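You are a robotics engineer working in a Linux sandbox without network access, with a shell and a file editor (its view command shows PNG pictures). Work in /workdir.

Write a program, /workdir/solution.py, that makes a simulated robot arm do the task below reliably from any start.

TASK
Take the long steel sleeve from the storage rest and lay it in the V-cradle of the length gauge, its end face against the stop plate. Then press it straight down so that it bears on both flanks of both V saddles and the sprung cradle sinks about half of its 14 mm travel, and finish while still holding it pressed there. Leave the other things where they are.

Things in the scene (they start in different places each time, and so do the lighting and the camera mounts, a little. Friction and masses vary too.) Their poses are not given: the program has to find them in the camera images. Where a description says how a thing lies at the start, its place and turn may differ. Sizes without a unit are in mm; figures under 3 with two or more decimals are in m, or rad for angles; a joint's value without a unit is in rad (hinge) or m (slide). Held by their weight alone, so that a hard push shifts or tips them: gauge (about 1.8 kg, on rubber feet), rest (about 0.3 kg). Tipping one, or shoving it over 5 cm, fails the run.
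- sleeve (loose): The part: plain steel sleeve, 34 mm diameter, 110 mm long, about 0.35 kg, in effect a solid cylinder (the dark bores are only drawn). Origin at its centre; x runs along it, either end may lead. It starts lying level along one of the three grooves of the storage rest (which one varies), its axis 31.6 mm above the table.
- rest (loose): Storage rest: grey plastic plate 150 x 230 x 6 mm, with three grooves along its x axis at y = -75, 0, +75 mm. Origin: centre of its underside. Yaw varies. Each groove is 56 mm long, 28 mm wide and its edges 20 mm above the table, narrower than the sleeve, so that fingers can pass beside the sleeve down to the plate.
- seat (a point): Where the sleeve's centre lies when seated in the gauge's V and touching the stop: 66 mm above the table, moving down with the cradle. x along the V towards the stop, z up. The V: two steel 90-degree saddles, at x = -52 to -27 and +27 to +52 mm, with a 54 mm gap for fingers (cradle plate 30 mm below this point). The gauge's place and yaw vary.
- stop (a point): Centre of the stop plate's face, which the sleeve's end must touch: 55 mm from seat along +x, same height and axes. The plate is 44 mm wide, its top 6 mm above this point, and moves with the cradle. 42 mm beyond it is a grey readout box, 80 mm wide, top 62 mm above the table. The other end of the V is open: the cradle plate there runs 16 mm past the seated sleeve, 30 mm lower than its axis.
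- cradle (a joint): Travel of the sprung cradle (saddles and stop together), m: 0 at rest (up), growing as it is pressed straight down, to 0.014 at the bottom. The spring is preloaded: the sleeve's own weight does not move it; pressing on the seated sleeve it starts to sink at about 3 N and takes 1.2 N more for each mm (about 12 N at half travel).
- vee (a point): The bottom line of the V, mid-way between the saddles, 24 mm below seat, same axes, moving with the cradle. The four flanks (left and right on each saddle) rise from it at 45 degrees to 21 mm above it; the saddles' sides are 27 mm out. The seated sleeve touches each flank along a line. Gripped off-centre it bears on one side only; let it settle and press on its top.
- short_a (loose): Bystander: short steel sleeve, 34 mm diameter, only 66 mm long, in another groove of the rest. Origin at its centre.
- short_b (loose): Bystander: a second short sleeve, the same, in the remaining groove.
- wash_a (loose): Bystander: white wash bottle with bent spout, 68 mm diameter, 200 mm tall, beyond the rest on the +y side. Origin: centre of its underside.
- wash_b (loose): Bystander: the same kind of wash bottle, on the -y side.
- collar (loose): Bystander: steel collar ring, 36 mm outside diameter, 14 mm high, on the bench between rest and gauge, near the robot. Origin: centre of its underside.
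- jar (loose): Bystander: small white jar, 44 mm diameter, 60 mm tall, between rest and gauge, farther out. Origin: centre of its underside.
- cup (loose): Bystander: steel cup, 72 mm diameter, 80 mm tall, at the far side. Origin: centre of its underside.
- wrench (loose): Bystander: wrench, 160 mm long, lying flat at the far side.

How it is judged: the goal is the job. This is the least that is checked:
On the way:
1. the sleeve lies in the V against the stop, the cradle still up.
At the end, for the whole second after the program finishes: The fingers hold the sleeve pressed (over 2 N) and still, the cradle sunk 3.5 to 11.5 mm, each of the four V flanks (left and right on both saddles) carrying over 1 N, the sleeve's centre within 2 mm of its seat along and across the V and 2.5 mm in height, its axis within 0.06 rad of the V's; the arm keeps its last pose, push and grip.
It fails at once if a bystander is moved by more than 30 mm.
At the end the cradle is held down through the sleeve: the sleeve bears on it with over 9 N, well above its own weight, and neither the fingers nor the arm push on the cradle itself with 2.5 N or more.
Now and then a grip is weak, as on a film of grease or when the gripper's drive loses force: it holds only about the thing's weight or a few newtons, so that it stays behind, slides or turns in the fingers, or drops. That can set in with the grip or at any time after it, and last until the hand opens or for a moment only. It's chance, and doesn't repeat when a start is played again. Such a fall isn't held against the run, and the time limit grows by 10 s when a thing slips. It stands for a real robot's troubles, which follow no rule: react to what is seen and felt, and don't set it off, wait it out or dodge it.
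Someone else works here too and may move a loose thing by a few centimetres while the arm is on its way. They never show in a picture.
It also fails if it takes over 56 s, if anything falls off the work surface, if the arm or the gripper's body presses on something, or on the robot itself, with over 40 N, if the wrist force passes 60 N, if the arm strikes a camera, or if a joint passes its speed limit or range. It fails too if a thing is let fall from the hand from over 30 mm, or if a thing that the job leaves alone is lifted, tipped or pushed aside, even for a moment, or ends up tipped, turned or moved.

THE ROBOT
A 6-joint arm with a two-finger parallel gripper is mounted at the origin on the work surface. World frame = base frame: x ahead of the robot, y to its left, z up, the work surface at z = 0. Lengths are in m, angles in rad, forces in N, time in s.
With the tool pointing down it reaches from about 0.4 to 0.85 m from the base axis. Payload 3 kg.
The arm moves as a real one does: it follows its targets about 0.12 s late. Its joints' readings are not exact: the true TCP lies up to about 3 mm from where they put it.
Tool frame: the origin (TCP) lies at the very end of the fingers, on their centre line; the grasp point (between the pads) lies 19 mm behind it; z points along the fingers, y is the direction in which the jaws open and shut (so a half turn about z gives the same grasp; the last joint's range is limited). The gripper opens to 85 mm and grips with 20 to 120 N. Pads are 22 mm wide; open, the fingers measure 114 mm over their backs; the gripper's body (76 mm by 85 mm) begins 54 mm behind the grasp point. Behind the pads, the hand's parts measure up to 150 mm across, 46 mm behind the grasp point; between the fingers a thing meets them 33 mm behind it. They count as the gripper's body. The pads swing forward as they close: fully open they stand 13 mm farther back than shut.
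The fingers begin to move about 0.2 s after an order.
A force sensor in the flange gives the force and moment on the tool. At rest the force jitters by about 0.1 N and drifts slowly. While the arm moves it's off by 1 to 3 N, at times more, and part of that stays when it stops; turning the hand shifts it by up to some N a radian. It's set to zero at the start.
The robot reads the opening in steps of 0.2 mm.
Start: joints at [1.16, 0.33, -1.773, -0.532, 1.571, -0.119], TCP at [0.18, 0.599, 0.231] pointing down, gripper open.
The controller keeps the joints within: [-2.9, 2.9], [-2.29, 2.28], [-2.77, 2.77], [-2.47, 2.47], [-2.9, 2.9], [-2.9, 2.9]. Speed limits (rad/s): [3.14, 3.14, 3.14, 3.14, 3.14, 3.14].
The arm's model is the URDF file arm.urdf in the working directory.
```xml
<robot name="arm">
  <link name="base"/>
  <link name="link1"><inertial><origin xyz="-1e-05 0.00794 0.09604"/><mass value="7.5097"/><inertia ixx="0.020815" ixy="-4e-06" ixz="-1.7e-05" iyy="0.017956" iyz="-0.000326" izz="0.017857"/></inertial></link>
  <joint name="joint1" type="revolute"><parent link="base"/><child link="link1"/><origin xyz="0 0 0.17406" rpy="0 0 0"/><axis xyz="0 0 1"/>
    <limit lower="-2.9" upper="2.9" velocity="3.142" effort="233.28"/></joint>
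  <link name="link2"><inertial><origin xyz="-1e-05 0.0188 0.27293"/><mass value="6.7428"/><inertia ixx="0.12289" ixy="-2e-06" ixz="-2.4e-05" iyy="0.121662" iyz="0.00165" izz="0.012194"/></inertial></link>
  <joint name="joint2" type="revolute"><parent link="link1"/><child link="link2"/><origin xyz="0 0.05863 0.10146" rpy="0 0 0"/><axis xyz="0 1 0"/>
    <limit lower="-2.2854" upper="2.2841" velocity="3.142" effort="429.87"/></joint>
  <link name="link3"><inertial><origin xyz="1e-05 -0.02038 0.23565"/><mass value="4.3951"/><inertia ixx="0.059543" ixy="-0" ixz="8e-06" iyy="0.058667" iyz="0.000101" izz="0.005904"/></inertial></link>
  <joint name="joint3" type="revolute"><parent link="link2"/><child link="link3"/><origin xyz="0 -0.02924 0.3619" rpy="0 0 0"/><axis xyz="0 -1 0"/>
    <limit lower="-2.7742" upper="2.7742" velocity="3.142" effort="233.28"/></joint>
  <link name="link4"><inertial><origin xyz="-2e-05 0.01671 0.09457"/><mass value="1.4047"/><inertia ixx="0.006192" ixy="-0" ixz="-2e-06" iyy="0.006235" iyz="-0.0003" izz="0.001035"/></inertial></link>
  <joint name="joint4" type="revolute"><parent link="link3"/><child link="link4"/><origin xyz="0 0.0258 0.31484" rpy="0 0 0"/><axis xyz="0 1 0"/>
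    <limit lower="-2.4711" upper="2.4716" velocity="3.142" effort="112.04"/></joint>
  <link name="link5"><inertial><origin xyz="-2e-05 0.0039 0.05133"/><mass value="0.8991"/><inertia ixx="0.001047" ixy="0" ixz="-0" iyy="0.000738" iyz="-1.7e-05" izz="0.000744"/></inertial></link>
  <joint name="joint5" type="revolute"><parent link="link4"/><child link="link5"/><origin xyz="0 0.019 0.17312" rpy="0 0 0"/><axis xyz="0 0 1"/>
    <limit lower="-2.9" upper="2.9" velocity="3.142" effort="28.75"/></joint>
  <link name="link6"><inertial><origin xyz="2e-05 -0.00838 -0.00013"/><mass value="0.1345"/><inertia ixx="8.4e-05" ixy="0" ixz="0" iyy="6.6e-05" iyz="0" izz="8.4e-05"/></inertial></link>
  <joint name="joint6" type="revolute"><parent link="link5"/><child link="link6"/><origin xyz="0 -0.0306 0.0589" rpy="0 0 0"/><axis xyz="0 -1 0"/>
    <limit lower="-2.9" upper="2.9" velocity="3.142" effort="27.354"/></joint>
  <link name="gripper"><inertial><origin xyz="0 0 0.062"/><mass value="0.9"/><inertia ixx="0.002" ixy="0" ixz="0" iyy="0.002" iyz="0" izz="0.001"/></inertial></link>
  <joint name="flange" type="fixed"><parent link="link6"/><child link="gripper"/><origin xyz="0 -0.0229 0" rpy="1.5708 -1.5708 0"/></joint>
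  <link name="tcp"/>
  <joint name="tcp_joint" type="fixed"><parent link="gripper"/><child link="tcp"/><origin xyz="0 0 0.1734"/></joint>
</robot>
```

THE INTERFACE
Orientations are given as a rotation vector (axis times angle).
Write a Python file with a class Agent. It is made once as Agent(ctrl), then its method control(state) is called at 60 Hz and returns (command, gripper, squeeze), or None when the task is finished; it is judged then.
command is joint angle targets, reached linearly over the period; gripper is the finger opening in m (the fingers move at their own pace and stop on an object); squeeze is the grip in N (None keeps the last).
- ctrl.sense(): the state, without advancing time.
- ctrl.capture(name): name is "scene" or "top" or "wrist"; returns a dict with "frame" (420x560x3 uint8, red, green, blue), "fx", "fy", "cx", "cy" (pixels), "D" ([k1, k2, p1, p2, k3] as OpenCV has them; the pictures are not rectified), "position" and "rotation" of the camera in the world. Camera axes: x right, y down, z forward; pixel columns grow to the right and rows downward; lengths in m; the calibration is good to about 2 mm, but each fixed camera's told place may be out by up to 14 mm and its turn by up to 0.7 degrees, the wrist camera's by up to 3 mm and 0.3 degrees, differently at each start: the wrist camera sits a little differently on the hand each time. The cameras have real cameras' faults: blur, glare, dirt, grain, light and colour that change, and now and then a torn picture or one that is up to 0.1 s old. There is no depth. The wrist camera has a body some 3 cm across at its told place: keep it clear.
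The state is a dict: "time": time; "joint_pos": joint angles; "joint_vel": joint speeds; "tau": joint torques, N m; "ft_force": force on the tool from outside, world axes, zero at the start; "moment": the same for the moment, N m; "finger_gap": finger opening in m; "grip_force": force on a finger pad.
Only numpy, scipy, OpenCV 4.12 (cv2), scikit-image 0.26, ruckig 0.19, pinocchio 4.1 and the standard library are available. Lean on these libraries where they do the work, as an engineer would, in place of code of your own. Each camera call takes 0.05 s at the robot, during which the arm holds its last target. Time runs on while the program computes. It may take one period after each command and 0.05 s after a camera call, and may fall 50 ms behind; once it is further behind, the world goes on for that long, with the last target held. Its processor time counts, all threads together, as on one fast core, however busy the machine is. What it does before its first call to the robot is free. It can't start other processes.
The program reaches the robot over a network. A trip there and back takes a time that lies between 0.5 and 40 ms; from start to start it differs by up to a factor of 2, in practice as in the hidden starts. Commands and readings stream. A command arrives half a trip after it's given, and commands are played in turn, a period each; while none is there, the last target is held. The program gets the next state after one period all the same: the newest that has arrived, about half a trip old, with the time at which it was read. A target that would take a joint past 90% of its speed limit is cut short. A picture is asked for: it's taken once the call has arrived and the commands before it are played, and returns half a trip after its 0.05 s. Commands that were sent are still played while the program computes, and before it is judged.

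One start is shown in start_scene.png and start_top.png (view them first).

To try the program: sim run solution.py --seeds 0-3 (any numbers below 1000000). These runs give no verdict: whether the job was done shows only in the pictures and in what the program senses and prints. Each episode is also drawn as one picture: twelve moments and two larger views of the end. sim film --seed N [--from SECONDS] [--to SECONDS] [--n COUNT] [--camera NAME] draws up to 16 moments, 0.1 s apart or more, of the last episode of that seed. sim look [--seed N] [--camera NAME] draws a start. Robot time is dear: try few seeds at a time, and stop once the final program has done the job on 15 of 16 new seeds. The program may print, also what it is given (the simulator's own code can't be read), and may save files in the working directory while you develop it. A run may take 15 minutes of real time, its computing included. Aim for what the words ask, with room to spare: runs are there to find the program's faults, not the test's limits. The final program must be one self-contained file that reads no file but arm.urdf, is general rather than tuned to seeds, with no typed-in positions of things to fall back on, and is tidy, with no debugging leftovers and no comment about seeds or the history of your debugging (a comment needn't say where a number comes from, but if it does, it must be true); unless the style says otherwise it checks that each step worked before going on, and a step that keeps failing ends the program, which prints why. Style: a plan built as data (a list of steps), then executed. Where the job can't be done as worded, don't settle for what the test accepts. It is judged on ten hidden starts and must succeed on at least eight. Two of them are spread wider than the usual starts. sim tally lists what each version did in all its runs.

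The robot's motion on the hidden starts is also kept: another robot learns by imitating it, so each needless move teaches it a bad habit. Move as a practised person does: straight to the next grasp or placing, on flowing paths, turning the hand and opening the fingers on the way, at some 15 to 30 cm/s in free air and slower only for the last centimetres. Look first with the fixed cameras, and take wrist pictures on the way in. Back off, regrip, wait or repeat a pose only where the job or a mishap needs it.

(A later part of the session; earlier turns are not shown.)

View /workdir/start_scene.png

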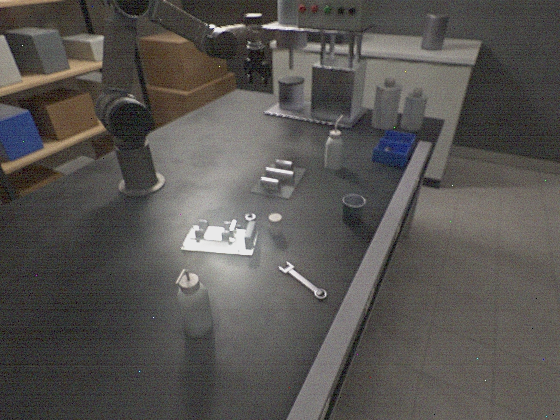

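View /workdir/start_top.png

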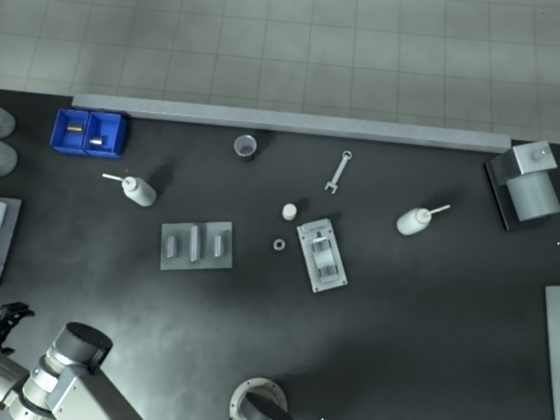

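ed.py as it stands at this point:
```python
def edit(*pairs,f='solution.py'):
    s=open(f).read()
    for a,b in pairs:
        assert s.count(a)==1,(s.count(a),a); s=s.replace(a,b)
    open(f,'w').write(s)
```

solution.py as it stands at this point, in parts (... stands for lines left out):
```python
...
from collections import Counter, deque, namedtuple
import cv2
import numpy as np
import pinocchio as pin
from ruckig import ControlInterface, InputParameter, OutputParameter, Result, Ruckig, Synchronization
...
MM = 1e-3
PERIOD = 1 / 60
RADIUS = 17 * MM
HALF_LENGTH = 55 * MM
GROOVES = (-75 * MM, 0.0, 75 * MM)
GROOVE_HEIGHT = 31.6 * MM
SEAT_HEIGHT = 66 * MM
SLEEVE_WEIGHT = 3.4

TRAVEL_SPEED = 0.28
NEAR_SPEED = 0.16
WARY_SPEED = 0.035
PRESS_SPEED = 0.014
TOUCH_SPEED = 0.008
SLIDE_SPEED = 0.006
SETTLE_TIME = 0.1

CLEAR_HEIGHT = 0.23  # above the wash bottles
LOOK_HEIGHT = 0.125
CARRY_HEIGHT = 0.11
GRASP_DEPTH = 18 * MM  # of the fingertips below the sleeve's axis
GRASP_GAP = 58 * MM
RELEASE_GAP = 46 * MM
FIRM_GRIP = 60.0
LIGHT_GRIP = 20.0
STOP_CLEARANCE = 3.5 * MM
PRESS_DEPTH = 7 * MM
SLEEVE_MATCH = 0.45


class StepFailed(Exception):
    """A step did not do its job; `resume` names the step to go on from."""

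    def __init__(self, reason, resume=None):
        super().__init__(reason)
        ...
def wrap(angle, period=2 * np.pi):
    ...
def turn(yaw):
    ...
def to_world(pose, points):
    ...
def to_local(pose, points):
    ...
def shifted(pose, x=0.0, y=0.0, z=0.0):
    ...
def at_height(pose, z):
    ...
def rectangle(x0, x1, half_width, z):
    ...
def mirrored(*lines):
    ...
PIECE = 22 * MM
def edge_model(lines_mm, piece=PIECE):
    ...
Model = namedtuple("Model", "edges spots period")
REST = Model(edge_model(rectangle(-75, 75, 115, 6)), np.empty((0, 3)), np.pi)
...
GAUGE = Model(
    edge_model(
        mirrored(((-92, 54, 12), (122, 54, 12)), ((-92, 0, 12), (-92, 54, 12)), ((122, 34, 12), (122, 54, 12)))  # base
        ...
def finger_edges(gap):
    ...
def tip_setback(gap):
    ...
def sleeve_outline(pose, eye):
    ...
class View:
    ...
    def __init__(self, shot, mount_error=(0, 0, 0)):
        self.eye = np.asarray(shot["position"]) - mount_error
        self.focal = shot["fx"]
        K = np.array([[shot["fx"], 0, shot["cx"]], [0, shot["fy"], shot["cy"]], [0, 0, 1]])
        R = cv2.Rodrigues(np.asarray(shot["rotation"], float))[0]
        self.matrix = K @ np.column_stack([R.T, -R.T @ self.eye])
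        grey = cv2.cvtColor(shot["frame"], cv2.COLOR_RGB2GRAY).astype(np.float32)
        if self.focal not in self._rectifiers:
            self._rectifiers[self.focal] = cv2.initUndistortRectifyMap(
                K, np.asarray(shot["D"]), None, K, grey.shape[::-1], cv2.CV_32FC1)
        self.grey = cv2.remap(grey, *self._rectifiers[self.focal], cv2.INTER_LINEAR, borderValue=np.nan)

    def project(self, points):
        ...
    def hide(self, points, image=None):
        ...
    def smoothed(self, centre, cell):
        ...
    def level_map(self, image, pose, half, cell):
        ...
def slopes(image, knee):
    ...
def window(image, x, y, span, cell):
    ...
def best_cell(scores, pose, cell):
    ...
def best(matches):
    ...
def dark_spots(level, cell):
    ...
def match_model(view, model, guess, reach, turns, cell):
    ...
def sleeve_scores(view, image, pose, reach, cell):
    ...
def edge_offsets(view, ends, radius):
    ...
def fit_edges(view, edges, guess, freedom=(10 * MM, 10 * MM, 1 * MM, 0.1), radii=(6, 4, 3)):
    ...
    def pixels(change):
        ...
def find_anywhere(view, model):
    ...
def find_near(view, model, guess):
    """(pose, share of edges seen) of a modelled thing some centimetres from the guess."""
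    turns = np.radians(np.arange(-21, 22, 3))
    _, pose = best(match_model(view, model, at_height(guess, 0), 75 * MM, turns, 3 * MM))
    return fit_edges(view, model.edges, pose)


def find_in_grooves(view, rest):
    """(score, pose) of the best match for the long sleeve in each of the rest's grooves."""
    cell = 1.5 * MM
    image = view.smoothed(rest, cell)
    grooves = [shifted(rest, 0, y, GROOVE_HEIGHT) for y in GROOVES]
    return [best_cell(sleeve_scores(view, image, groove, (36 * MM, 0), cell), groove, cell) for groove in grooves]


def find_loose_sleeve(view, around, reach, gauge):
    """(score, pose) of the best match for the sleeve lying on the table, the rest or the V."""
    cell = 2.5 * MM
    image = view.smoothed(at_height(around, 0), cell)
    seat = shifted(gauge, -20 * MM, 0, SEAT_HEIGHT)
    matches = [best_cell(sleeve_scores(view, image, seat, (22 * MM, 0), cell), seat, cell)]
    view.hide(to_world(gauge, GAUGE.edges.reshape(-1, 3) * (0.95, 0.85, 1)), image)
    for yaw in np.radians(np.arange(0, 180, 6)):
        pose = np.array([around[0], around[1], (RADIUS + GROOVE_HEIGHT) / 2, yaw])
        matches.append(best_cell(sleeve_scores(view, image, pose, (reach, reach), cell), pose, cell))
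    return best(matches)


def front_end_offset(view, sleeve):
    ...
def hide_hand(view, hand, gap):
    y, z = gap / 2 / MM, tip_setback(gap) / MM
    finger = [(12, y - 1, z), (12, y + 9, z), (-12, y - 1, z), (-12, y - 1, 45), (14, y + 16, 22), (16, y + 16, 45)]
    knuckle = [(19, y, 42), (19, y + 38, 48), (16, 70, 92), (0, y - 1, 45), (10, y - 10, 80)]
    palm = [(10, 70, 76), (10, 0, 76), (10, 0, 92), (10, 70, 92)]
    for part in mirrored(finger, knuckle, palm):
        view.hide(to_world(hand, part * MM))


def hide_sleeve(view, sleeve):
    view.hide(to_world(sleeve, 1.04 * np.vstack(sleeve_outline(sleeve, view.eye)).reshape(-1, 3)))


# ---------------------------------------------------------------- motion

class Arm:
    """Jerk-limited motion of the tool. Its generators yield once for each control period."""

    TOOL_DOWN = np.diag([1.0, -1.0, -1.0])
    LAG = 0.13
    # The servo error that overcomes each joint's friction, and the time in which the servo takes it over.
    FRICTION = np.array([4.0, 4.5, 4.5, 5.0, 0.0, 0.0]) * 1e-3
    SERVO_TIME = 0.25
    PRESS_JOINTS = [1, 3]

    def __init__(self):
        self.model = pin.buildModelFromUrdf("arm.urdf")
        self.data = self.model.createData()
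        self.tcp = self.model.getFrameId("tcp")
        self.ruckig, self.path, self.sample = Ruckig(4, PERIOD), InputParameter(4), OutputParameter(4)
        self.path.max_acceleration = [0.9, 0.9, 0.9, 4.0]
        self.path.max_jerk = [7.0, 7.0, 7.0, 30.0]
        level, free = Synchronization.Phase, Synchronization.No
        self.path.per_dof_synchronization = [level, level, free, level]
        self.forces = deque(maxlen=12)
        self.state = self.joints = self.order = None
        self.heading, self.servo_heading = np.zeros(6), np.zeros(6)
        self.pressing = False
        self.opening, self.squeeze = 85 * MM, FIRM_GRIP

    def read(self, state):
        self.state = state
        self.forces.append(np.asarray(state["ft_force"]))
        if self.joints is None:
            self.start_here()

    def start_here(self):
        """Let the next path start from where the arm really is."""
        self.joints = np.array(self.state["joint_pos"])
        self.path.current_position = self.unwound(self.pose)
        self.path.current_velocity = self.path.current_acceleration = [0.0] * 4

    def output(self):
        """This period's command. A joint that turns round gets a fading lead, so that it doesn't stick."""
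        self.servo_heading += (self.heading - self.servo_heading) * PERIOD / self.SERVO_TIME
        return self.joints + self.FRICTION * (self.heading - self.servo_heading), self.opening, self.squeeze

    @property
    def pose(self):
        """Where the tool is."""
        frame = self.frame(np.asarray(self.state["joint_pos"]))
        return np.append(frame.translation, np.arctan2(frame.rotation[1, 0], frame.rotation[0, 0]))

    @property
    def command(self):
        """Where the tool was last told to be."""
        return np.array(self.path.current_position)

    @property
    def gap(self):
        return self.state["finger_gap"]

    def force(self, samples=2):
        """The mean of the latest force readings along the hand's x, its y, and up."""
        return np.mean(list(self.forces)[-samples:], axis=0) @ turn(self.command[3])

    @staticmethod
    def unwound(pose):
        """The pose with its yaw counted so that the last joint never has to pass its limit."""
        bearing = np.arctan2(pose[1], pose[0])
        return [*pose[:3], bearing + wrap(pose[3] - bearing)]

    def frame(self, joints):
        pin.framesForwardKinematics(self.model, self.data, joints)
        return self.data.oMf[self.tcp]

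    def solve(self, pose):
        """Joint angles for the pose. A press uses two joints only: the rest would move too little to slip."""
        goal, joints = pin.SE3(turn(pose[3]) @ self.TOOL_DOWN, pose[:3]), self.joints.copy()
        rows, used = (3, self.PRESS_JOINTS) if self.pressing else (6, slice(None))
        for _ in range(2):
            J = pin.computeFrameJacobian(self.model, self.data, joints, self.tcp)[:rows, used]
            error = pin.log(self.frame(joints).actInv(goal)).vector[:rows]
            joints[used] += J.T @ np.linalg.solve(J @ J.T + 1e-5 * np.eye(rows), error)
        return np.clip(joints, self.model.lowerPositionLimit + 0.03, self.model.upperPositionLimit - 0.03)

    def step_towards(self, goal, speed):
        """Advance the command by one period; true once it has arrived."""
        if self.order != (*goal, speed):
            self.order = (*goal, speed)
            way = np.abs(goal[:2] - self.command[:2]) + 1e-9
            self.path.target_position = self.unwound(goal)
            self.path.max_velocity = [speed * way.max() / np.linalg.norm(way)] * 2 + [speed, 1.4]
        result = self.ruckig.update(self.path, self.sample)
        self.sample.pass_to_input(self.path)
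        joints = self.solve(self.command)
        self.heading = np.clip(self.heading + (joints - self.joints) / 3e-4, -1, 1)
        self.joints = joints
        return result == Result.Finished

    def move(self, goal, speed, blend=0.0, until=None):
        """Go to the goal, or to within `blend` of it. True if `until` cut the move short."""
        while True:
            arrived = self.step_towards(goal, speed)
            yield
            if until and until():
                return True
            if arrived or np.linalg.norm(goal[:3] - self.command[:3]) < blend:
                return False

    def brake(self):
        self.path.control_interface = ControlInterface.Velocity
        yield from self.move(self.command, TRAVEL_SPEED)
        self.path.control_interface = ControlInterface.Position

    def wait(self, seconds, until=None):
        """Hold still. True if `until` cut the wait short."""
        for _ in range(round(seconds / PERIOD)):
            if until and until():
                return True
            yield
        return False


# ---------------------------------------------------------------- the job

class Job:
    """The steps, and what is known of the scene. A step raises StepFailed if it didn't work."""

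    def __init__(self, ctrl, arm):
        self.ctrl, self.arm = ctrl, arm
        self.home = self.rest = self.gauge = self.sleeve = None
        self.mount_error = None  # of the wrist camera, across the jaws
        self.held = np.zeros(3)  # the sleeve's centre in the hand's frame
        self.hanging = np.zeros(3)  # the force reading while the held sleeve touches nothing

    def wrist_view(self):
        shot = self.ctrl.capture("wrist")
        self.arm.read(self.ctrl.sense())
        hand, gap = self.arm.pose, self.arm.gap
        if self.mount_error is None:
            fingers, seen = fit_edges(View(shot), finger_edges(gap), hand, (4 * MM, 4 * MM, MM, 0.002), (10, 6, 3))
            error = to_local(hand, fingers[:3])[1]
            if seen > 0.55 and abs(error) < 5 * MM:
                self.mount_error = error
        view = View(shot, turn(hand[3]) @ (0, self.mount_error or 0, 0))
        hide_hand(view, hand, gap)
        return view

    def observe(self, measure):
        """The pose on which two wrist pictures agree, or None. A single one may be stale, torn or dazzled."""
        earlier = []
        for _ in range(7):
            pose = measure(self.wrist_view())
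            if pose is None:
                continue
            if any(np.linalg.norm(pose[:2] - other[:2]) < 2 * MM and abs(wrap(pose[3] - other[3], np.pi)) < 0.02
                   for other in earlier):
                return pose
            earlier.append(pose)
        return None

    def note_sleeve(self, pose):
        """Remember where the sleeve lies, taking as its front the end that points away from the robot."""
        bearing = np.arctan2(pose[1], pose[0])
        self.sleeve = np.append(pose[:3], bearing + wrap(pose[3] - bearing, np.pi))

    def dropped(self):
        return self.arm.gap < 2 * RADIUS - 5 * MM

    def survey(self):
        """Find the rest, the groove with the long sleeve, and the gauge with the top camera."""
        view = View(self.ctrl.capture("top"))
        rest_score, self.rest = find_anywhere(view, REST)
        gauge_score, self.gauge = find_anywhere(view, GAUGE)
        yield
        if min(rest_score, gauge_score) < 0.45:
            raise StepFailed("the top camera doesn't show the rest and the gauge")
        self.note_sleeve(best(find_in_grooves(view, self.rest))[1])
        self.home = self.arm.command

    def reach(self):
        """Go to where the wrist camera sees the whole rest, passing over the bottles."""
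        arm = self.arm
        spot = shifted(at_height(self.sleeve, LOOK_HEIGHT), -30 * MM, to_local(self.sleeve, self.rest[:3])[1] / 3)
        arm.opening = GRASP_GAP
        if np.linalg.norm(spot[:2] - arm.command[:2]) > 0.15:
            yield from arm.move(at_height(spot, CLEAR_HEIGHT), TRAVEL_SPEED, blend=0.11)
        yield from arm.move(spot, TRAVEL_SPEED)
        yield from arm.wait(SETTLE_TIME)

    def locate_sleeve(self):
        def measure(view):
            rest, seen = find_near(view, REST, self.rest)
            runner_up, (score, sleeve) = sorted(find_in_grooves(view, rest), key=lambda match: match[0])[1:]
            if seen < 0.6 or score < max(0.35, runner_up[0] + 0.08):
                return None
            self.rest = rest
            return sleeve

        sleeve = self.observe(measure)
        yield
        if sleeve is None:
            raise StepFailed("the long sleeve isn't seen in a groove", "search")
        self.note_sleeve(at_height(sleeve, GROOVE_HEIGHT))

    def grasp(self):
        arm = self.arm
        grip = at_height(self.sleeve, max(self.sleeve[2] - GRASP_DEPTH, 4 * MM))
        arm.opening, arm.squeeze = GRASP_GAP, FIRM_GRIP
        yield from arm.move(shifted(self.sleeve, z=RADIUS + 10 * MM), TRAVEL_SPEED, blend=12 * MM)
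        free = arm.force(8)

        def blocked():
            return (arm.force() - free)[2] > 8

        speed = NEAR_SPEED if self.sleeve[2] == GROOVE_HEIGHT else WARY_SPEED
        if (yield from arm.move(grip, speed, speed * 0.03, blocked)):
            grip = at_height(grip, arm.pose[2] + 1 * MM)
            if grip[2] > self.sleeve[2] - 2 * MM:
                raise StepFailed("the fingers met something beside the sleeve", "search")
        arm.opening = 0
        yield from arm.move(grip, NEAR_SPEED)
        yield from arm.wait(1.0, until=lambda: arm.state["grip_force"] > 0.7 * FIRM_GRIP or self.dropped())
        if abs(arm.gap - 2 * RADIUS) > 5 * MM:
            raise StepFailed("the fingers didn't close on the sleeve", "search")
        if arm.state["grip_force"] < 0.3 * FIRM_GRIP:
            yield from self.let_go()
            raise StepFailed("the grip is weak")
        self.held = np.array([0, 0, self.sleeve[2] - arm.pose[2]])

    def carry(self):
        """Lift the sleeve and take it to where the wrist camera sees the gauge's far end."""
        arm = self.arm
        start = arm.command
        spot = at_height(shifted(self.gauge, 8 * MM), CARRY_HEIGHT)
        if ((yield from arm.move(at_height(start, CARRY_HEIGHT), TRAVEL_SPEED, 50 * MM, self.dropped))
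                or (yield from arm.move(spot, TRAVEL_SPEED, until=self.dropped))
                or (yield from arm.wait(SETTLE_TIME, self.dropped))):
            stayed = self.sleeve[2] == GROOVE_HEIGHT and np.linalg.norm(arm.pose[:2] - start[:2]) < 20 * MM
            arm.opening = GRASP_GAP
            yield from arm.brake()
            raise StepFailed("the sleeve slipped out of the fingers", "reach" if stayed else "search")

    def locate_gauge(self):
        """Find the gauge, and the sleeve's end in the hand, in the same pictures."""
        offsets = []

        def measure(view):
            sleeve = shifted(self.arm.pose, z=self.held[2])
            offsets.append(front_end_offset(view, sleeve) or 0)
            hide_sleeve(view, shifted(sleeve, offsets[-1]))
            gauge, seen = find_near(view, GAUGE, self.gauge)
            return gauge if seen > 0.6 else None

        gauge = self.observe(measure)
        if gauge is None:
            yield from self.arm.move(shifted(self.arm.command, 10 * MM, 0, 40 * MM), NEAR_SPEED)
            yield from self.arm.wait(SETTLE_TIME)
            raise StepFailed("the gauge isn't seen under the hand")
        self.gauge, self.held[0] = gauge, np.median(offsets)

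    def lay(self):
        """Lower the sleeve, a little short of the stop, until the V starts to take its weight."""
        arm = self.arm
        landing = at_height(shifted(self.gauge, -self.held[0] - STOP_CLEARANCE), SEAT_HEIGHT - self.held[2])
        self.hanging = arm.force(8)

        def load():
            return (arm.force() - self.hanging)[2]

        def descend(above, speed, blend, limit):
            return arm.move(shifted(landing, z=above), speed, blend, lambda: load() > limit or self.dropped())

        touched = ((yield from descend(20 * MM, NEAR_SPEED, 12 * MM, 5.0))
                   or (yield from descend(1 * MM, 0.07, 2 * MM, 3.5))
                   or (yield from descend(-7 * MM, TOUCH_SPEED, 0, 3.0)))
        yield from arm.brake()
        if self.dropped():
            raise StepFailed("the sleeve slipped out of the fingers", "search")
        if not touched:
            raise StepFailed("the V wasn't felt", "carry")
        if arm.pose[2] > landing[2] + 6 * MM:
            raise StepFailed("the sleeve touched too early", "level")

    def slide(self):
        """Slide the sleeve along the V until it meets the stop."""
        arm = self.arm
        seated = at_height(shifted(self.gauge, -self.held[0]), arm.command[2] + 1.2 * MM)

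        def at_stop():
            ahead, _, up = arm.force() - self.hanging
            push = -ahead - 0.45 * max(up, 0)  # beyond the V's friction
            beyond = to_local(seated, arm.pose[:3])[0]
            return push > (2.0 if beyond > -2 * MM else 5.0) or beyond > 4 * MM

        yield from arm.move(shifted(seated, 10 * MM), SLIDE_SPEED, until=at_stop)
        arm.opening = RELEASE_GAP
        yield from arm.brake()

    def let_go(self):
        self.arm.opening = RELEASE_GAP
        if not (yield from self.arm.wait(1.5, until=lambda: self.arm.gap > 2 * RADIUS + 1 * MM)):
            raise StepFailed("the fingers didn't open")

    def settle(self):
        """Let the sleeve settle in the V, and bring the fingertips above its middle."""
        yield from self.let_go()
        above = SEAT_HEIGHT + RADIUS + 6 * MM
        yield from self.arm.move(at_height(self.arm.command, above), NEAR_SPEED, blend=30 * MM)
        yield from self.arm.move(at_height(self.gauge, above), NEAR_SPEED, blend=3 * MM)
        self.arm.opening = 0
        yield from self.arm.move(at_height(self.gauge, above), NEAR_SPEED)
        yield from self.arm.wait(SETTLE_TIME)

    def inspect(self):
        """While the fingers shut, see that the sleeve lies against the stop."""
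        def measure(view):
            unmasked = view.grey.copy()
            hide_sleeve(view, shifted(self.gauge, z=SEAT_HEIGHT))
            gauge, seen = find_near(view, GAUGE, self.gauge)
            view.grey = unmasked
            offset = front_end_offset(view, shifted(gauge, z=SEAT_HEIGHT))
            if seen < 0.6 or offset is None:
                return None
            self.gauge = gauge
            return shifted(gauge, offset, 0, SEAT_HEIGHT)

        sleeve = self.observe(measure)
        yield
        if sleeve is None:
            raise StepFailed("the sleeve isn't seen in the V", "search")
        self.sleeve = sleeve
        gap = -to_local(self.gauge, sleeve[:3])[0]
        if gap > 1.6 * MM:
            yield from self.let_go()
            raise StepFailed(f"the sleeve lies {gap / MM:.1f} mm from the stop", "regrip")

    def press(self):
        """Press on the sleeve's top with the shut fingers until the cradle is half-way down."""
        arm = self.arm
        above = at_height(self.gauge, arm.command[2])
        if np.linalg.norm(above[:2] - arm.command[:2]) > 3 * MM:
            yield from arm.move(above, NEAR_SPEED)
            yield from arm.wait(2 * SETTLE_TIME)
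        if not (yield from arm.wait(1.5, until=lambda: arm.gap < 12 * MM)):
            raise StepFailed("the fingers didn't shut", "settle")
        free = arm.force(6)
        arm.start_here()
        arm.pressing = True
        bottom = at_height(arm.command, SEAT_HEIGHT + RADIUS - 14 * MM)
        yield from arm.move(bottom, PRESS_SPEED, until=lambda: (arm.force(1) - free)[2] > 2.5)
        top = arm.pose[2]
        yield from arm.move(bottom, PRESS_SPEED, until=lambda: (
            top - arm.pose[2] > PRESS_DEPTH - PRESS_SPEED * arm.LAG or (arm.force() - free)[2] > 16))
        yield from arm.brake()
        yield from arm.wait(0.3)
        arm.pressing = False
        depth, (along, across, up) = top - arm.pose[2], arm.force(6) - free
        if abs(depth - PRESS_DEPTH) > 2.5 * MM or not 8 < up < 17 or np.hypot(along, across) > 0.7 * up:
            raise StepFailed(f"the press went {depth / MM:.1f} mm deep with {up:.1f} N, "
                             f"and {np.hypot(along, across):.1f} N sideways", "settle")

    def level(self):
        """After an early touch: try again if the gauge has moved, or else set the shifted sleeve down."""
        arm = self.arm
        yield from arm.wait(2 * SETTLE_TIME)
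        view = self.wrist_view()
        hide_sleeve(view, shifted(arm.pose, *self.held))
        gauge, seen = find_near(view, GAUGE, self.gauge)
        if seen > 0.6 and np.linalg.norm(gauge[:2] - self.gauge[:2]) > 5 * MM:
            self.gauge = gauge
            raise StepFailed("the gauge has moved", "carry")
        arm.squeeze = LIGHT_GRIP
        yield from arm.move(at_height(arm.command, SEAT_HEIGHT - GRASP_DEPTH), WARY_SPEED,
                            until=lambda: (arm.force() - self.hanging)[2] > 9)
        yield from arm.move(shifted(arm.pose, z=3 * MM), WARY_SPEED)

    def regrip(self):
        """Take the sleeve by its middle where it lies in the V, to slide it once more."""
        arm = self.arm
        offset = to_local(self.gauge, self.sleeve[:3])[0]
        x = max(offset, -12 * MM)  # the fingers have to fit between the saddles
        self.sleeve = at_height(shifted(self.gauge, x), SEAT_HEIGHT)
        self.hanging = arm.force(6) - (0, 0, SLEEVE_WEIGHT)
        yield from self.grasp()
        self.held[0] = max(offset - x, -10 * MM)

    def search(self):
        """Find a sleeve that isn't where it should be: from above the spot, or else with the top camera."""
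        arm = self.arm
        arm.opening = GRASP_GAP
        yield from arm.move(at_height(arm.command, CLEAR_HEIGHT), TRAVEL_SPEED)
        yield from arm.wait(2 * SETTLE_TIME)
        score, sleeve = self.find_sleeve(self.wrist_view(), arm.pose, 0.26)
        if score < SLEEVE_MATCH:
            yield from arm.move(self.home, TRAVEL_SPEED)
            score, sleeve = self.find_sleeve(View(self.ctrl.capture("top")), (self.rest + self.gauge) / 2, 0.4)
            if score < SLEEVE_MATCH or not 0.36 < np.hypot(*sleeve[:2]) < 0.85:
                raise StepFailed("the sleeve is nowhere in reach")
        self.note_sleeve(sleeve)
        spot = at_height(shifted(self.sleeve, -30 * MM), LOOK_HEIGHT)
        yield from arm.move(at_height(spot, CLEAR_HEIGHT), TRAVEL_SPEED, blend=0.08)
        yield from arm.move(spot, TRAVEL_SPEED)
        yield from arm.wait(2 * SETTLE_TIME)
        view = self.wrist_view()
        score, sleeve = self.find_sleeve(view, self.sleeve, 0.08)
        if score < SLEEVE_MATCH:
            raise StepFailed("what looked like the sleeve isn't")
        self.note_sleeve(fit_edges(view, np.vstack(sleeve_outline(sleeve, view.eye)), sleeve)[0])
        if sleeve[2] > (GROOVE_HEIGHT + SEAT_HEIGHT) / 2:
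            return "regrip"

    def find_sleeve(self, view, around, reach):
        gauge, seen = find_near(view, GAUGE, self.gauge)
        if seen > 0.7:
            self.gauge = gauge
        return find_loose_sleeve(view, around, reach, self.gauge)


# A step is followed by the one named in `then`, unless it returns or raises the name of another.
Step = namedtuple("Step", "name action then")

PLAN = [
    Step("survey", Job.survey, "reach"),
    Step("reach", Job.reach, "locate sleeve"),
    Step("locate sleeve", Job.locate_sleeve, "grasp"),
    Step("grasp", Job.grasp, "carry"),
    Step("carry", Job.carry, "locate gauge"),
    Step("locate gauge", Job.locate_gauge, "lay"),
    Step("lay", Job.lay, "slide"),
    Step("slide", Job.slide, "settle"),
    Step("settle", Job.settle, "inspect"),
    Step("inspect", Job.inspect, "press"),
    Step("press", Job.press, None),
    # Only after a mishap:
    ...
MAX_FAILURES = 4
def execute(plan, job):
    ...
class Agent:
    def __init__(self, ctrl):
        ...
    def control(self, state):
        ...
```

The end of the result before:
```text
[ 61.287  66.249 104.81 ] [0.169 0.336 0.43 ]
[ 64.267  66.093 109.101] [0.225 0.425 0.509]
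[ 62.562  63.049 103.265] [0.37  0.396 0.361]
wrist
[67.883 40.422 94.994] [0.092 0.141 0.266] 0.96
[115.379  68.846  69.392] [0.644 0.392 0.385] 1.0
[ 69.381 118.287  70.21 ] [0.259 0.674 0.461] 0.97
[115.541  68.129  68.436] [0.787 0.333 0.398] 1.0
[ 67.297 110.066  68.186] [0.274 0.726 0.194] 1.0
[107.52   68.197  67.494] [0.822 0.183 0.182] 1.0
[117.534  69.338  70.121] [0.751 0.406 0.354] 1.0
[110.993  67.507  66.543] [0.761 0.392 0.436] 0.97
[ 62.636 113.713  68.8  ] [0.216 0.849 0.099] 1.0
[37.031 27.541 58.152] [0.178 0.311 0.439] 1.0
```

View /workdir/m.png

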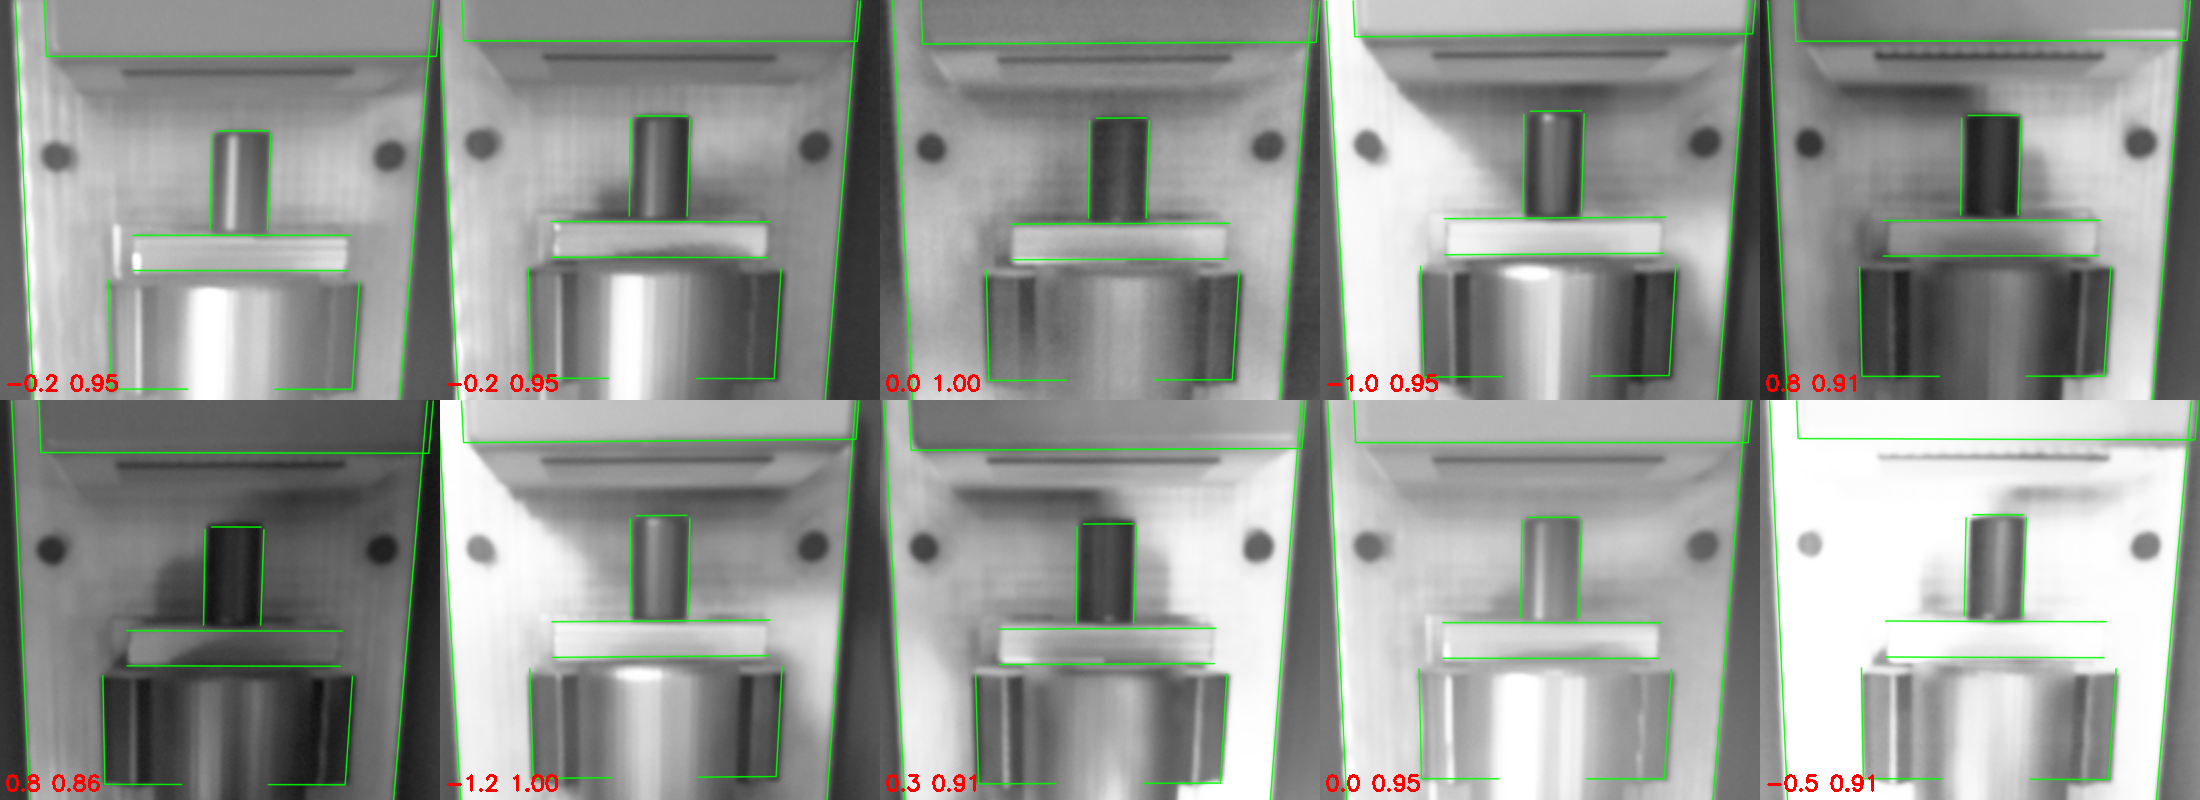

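```bash
cd /workdir; python - <<'E'
from ed import edit
s=open('solution.py').read()
def between(a,b): return s[s.index(a):s.index(b)]
edit(
(between("def find_in_grooves","def find_loose_sleeve"),'''def striped_length(view, image, groove, cell):
    """The length over which the picture has the same cross-section as in the groove's middle."""
    half = np.round(np.array([84, 22]) * MM / cell).astype(int)
    across = cv2.patchNaNs(cv2.Sobel(view.level_map(image, groove, half, cell), cv2.CV_32F, 0, 1))
    middle = window(across, 0, 0, (round(12 * MM / cell), half[1]), cell).mean(axis=1)
    likeness = middle @ across / (middle @ middle + 1e-6)
    return np.clip(2 * likeness - 0.5, 0, 1).sum() * cell


def find_in_grooves(view, rest):
    """(score, pose) of the sleeve in whichever of the rest's grooves holds the longest."""
    cell = 1.5 * MM
    image = view.smoothed(rest, cell)
    matches = []
    for y in GROOVES:
        groove = shifted(rest, 0, y, GROOVE_HEIGHT)
        score, pose = best_cell(sleeve_scores(view, image, groove, (36 * MM, 0), cell), groove, cell)
        shortfall = max(0, 1 - striped_length(view, image, groove, cell) / (2 * HALF_LENGTH))
        matches.append((score - 0.6 * shortfall, pose))
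    return best(matches)


'''),
('''        grey = cv2.cvtColor(shot["frame"], cv2.COLOR_RGB2GRAY).astype(np.float32)
''','''        grey = cv2.cvtColor(shot["frame"], cv2.COLOR_RGB2GRAY)
        amid_white = cv2.morphologyEx(grey, cv2.MORPH_CLOSE, np.ones((17, 17))) > 245
        grey[amid_white & (shot["frame"][..., 1] < 15)] = 255  # the fiercest highlights come out black
        grey = grey.astype(np.float32)
'''),
("knuckle = [(19, y, 42), (19, y + 38, 48),","knuckle = [(17, y + 2, 42), (18, y + 38, 48),"),
("STOP_CLEARANCE = 3.5 * MM","STOP_CLEARANCE = 5 * MM"),("WARY_SPEED = 0.035","WARY_SPEED = 0.022"),
('''        self.path.max_acceleration = [0.9, 0.9, 0.9, 4.0]
        self.path.max_jerk = [7.0, 7.0, 7.0, 30.0]
''','''        self.set_mode(ControlInterface.Position, 1)
'''),
('''    def read(self, state):''','''    def set_mode(self, interface, urgency):
        self.path.control_interface = interface
        self.path.max_acceleration = [urgency * limit for limit in (0.9, 0.9, 0.9, 4.0)]
        self.path.max_jerk = [urgency ** 2 * limit for limit in (7.0, 7.0, 7.0, 30.0)]

    def read(self, state):'''),
('''        self.path.control_interface = ControlInterface.Velocity
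''','''        self.set_mode(ControlInterface.Velocity, 2.5)
'''),
('''        self.path.control_interface = ControlInterface.Position
''','''        self.set_mode(ControlInterface.Position, 1)
'''),
(between("    def locate_sleeve","    def grasp"),'''    def locate_sleeve(self):
        """Find the rest, which gives the groove's line, and the sleeve's place along it."""
        def measure(view):
            rest, seen = find_near(view, REST, self.rest)
            if seen < EDGES_SEEN:
                return None
            self.rest = rest
            score, sleeve = find_in_grooves(view, rest)
            return sleeve if score > GROOVE_MATCH else None

        sleeve = self.observe(measure)
        yield
        if sleeve is None:
            raise StepFailed("the long sleeve isn't seen in a groove", "search")
        self.note_sleeve(at_height(sleeve, GROOVE_HEIGHT))

'''),
("SLEEVE_MATCH = 0.45\n","\n# The least that counts as having seen a thing.\nEDGES_SEEN = 0.6\nMODEL_MATCH = 0.45\nGROOVE_MATCH = 0.3\nSLEEVE_MATCH = 0.45\n"),
("gauge_score) < 0.45","gauge_score) < MODEL_MATCH"),
("best(find_in_grooves(view, self.rest))[1]","find_in_grooves(view, self.rest)[1]"),
(between("    def grasp","        arm.opening = 0\n        yield from arm.move(grip"),'''    def grasp(self):
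        """Straddle the sleeve and grip it; warily, where something may lie beside it."""
        arm = self.arm
        roomy = self.sleeve[2] in (GROOVE_HEIGHT, SEAT_HEIGHT)
        speed, limit = (NEAR_SPEED, 8) if self.sleeve[2] == GROOVE_HEIGHT else (WARY_SPEED, 4)
        grip = at_height(self.sleeve, max(self.sleeve[2] - GRASP_DEPTH, 4 * MM))
        arm.opening, arm.squeeze = GRASP_GAP if roomy else RELEASE_GAP, FIRM_GRIP
        above = shifted(self.sleeve, z=RADIUS + 8 * MM)
        yield from arm.move(above, TRAVEL_SPEED, blend=speed * 0.15)
        free = arm.force(8)
        if (yield from arm.move(grip, speed, speed * 0.03, lambda: (arm.force() - free)[2] > limit)):
            grip = at_height(grip, arm.pose[2] + 1 * MM)
            yield from arm.brake()
            if grip[2] > self.sleeve[2] - 2 * MM:
                raise StepFailed("the fingers met something beside the sleeve", "search")
'''),
("return gauge if seen > 0.6 else","return gauge if seen > EDGES_SEEN else"),("if seen < 0.6 or offset","if seen < EDGES_SEEN or offset"),("if seen > 0.6 and np","if seen > EDGES_SEEN and np"),
('''descend(20 * MM, NEAR_SPEED, 12 * MM, 5.0))''','''descend(22 * MM, NEAR_SPEED, 7 * MM, 5.0))'''),
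('''descend(-7 * MM, TOUCH_SPEED, 0, 3.0)))
''','''descend(-10 * MM, TOUCH_SPEED, 0, 2.5)))
        early = arm.pose[2] - landing[2]
'''),
("if arm.pose[2] > landing[2] + 6 * MM:","if early > 5 * MM:"),
(between("        def at_stop","    def let_go"),'''        def overrun():
            return to_local(seated, arm.pose[:3])[0]

        def at_stop():
            ahead, _, up = arm.force() - self.hanging
            push = -ahead - 0.45 * max(up, 0)  # beyond the V's friction
            return push > (2.0 if overrun() > -2 * MM else 4.5)

        if not (yield from arm.move(seated, WARY_SPEED, 1.5 * MM, at_stop)):
            yield from arm.move(shifted(seated, 10 * MM), SLIDE_SPEED, until=lambda: at_stop() or overrun() > 4 * MM)
        self.stop_felt = at_stop() and overrun() > -2 * MM
        arm.opening = RELEASE_GAP
        yield from arm.brake()

'''),
("        if gap > 1.6 * MM:","        if gap > (2.4 if self.stop_felt else 1.4) * MM:"),
("touches nothing\n","touches nothing\n        self.stop_felt = False\n"),
('''        arm.squeeze = LIGHT_GRIP
''','''        arm.squeeze, self.stop_felt = LIGHT_GRIP, False
        yield from arm.move(shifted(arm.command, -STOP_CLEARANCE), WARY_SPEED)
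'''),
(between("        self.note_sleeve(fit_edges(view","# A step is followed"),'''        sleeve = at_height(sleeve, self.lying_height(sleeve))
        self.note_sleeve(sleeve)
        if sleeve[2] == SEAT_HEIGHT:
            return "regrip"
        if sleeve[2] == GROOVE_HEIGHT:
            return "reach"
        outline = np.vstack(sleeve_outline(sleeve, view.eye))
        self.note_sleeve(at_height(fit_edges(view, outline, sleeve)[0], sleeve[2]))

    def find_sleeve(self, view, around, reach):
        gauge, seen = find_near(view, GAUGE, self.gauge)
        if seen > 0.75:
            self.gauge = gauge
        return find_loose_sleeve(view, around, reach, self.gauge)

    def lying_height(self, sleeve):
        """The height of the axis of a sleeve found here: in the V, a groove, on the rest's plate or the table."""
        x, y, _ = to_local(self.rest, sleeve[:3])
        if sleeve[2] > (GROOVE_HEIGHT + SEAT_HEIGHT) / 2:
            return SEAT_HEIGHT
        if abs(x) > 75 * MM or abs(y) > 115 * MM:
            return RADIUS
        if np.abs(y - np.array(GROOVES)).min() < 8 * MM and abs(wrap(sleeve[3] - self.rest[3], np.pi)) < 0.15:
            return GROOVE_HEIGHT
        return RADIUS + 6 * MM


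'''))
E
cat > part_fault.py <<'E'

Logged=Agent
class Agent(Logged):
    done=False; until=0
    def fault(s,st,r):
        j=s.job
        if FAULT=='drop' and s.ctrl.step=='carry' and not s.done:
            if np.linalg.norm(s.arm.command[:2]-j.sleeve[:2])>ARG*np.linalg.norm(j.gauge[:2]-j.sleeve[:2]): s.done=True; s.until=st['time']+.12
        if st['time']<s.until: return r[0],.036,r[2]
        if FAULT=='shallow' and s.ctrl.step=='locate sleeve': globals()['GRASP_DEPTH']=.005
        if FAULT=='shallow' and s.ctrl.step=='carry': globals()['GRASP_DEPTH']=.018; j.held[2]=.018
        if FAULT=='tilt':
            s.a=np.clip(getattr(s,'a',0)+(.004 if s.ctrl.step=='grasp' else -.004 if s.ctrl.step=='carry' and st['time']>s.t0+.45 else 0),0,abs(ARG))
            s.arm.TOOL_DOWN=cv2.Rodrigues(np.array([0,s.a*np.sign(ARG),0]))[0]@Arm.TOOL_DOWN
        return r
E
cat > f.sh <<'E'
(cat solution.py part_dev.py part_fault.py; echo "FAULT,ARG='$1',$2") > fault.py; sim run fault.py --seeds $3
E
sh f.sh drop .35 9; sh f.sh drop .6 10; sh f.sh shallow 0 11; sh f.sh tilt .18 12
```

```text
seed 9: ran (25.32 s, 0.46 s of it while the program computed)
  peaks (forces smoothed over 0.04 s; joint_speed as a share of its limit): {'wrist_N': 11.18, 'joint_speed': 0.34}; upsets: ['gauge was moved 22 mm at 7.8 s']
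  printed:
    2.4 locate sleeve pics 2 [444.4 383.3  31.6 291.8] -1.3
    3.6 grasp pics 0 [ -0.4  -0.8 -18.2] [-0.7 -1.   2.2]
    'carry' failed: the sleeve slipped out of the fingers.
    8.2 search pics 2 [ 527.5 -103.4   17.   266.5]
    10.2 grasp pics 0 [0.4 0.1 6.8] [-2.3  3.6  8. ]
    'grasp' failed: the fingers met something beside the sleeve.
    12.9 search pics 2 [ 527.9 -105.    17.   263.2]
    14.8 grasp pics 0 [ 0.3 -0.2  7.8] [-2.5  2.2  8. ]
    'grasp' failed: the fingers met something beside the sleeve.
    17.4 search pics 2 [ 528.1 -104.5   17.   236.8]
    19.4 grasp pics 0 [ 0.3 -0.2  6.7] [-2.9  2.4  7.8]
    'grasp' failed: the fingers met something beside the sleeve.
    22.1 search pics 2 [ 528.4 -106.1   17.   263.1]
    24.0 grasp pics 0 [ 0.1 -0.3  7.1] [-2.4  2.2  8.1]
    Giving up: 'grasp' keeps failing: the fingers met something beside the sleeve.
    key 21368
seed 9 drawn, picture: /workdir/pics/film_21_9.png
1 run
seed 10: stopped at 9.85 s: the force at the wrist passed 60 N (9.85 s, 0.36 s of it while the program computed)
  peaks (forces smoothed over 0.04 s; joint_speed as a share of its limit): {'wrist_N': 61.96, 'joint_speed': 0.36}
  printed:
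    3.0 locate sleeve pics 2 [479.1 162.2  31.6 239.6] 2.1
    4.2 grasp pics 0 [ -1.2   0.  -18.3] [-1.9 -4.4  4.7]
    'carry' failed: the sleeve slipped out of the fingers.
    9.2 search pics 2 [ 640.7   -7.9   17.  -850.8]
    9.8 grasp pics 0 [-4.5  4.1 40.7] [-9.7 -7.7 66.5]
seed 10 drawn, picture: /workdir/pics/film_22_10.png
1 run
seed 11: ran (18.27 s, 0.38 s of it while the program computed)
  peaks (forces smoothed over 0.04 s; joint_speed as a share of its limit): {'wrist_N': 19.61, 'joint_speed': 0.27}
  printed:
    3.2 locate sleeve pics 2 [ 558.8  216.1   31.6 -261.7] -0.9
    4.4 grasp pics 0 [ 0.5 -0.4 -4.7] [-0.4 -0.4  4. ]
    7.3 locate gauge pics 2 [ 537.3 -326.7    0.6 -524.7] [ 3.3  0.  18. ]
    8.3 lay pics 0 [-3.7  0.1 74.3] [-1.7  2.5 13.4]
    'lay' failed: the sleeve touched too early.
    10.7 inspect pics 2 [ 537.6 -327.3    1.2 -520.3] [-9.5 -0.  66. ]
    'inspect' failed: the sleeve lies 9.5 mm from the stop.
    14.6 slide pics 0 [ 0.4 -1.6 64.5] [-6.9  4.9  9.3]
    15.6 inspect pics 2 [ 537.4 -328.2    1.2 -517.5] [ 0.  0. 66.]
    17.0 press pics 0 [-0.2 -1.  76. ] [-5.3  0.5 12.1]
    Done: the sleeve lies against the stop and is held pressed.
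    key 93051
seed 11 drawn, picture: /workdir/pics/film_23_11.png
1 run
seed 12: ran (16.83 s, 0.29 s of it while the program computed)
  peaks (forces smoothed over 0.04 s; joint_speed as a share of its limit): {'wrist_N': 14.07, 'joint_speed': 0.38}
  printed:
    3.3 locate sleeve pics 2 [ 450.7   41.1   31.6 -271.2] -0.1
    4.5 grasp pics 0 [ -0.4  -0.3 -17.9] [-2.4 -4.3  7.4]
    6.6 locate gauge pics 2 [ 458.1 -233.9    1.2 -365.2] [-7.7  0.  17.9]
    7.5 lay pics 0 [-4.  -0.1 73.2] [-4.7 -0.4 12.5]
    'lay' failed: the sleeve touched too early.
    9.9 inspect pics 2 [ 457.7 -233.4    2.5 -368.8] [-2.3 -0.  66. ]
    'inspect' failed: the sleeve lies 2.3 mm from the stop.
    13.2 slide pics 0 [ 0.5 -1.  63.8] [-6.9  8.   6.3]
    14.2 inspect pics 2 [ 457.8 -233.2    2.4 -370.2] [-0.5  0.  66. ]
    15.5 press pics 0 [ 0.1 -1.1 74.5] [-4.1  0.5 11.2]
    Done: the sleeve lies against the stop and is held pressed.
    key 20789
seed 12 drawn, picture: /workdir/pics/film_24_12.png
1 run
```

View /workdir/pics/film_21_9.png

View /workdir/pics/film_22_10.png

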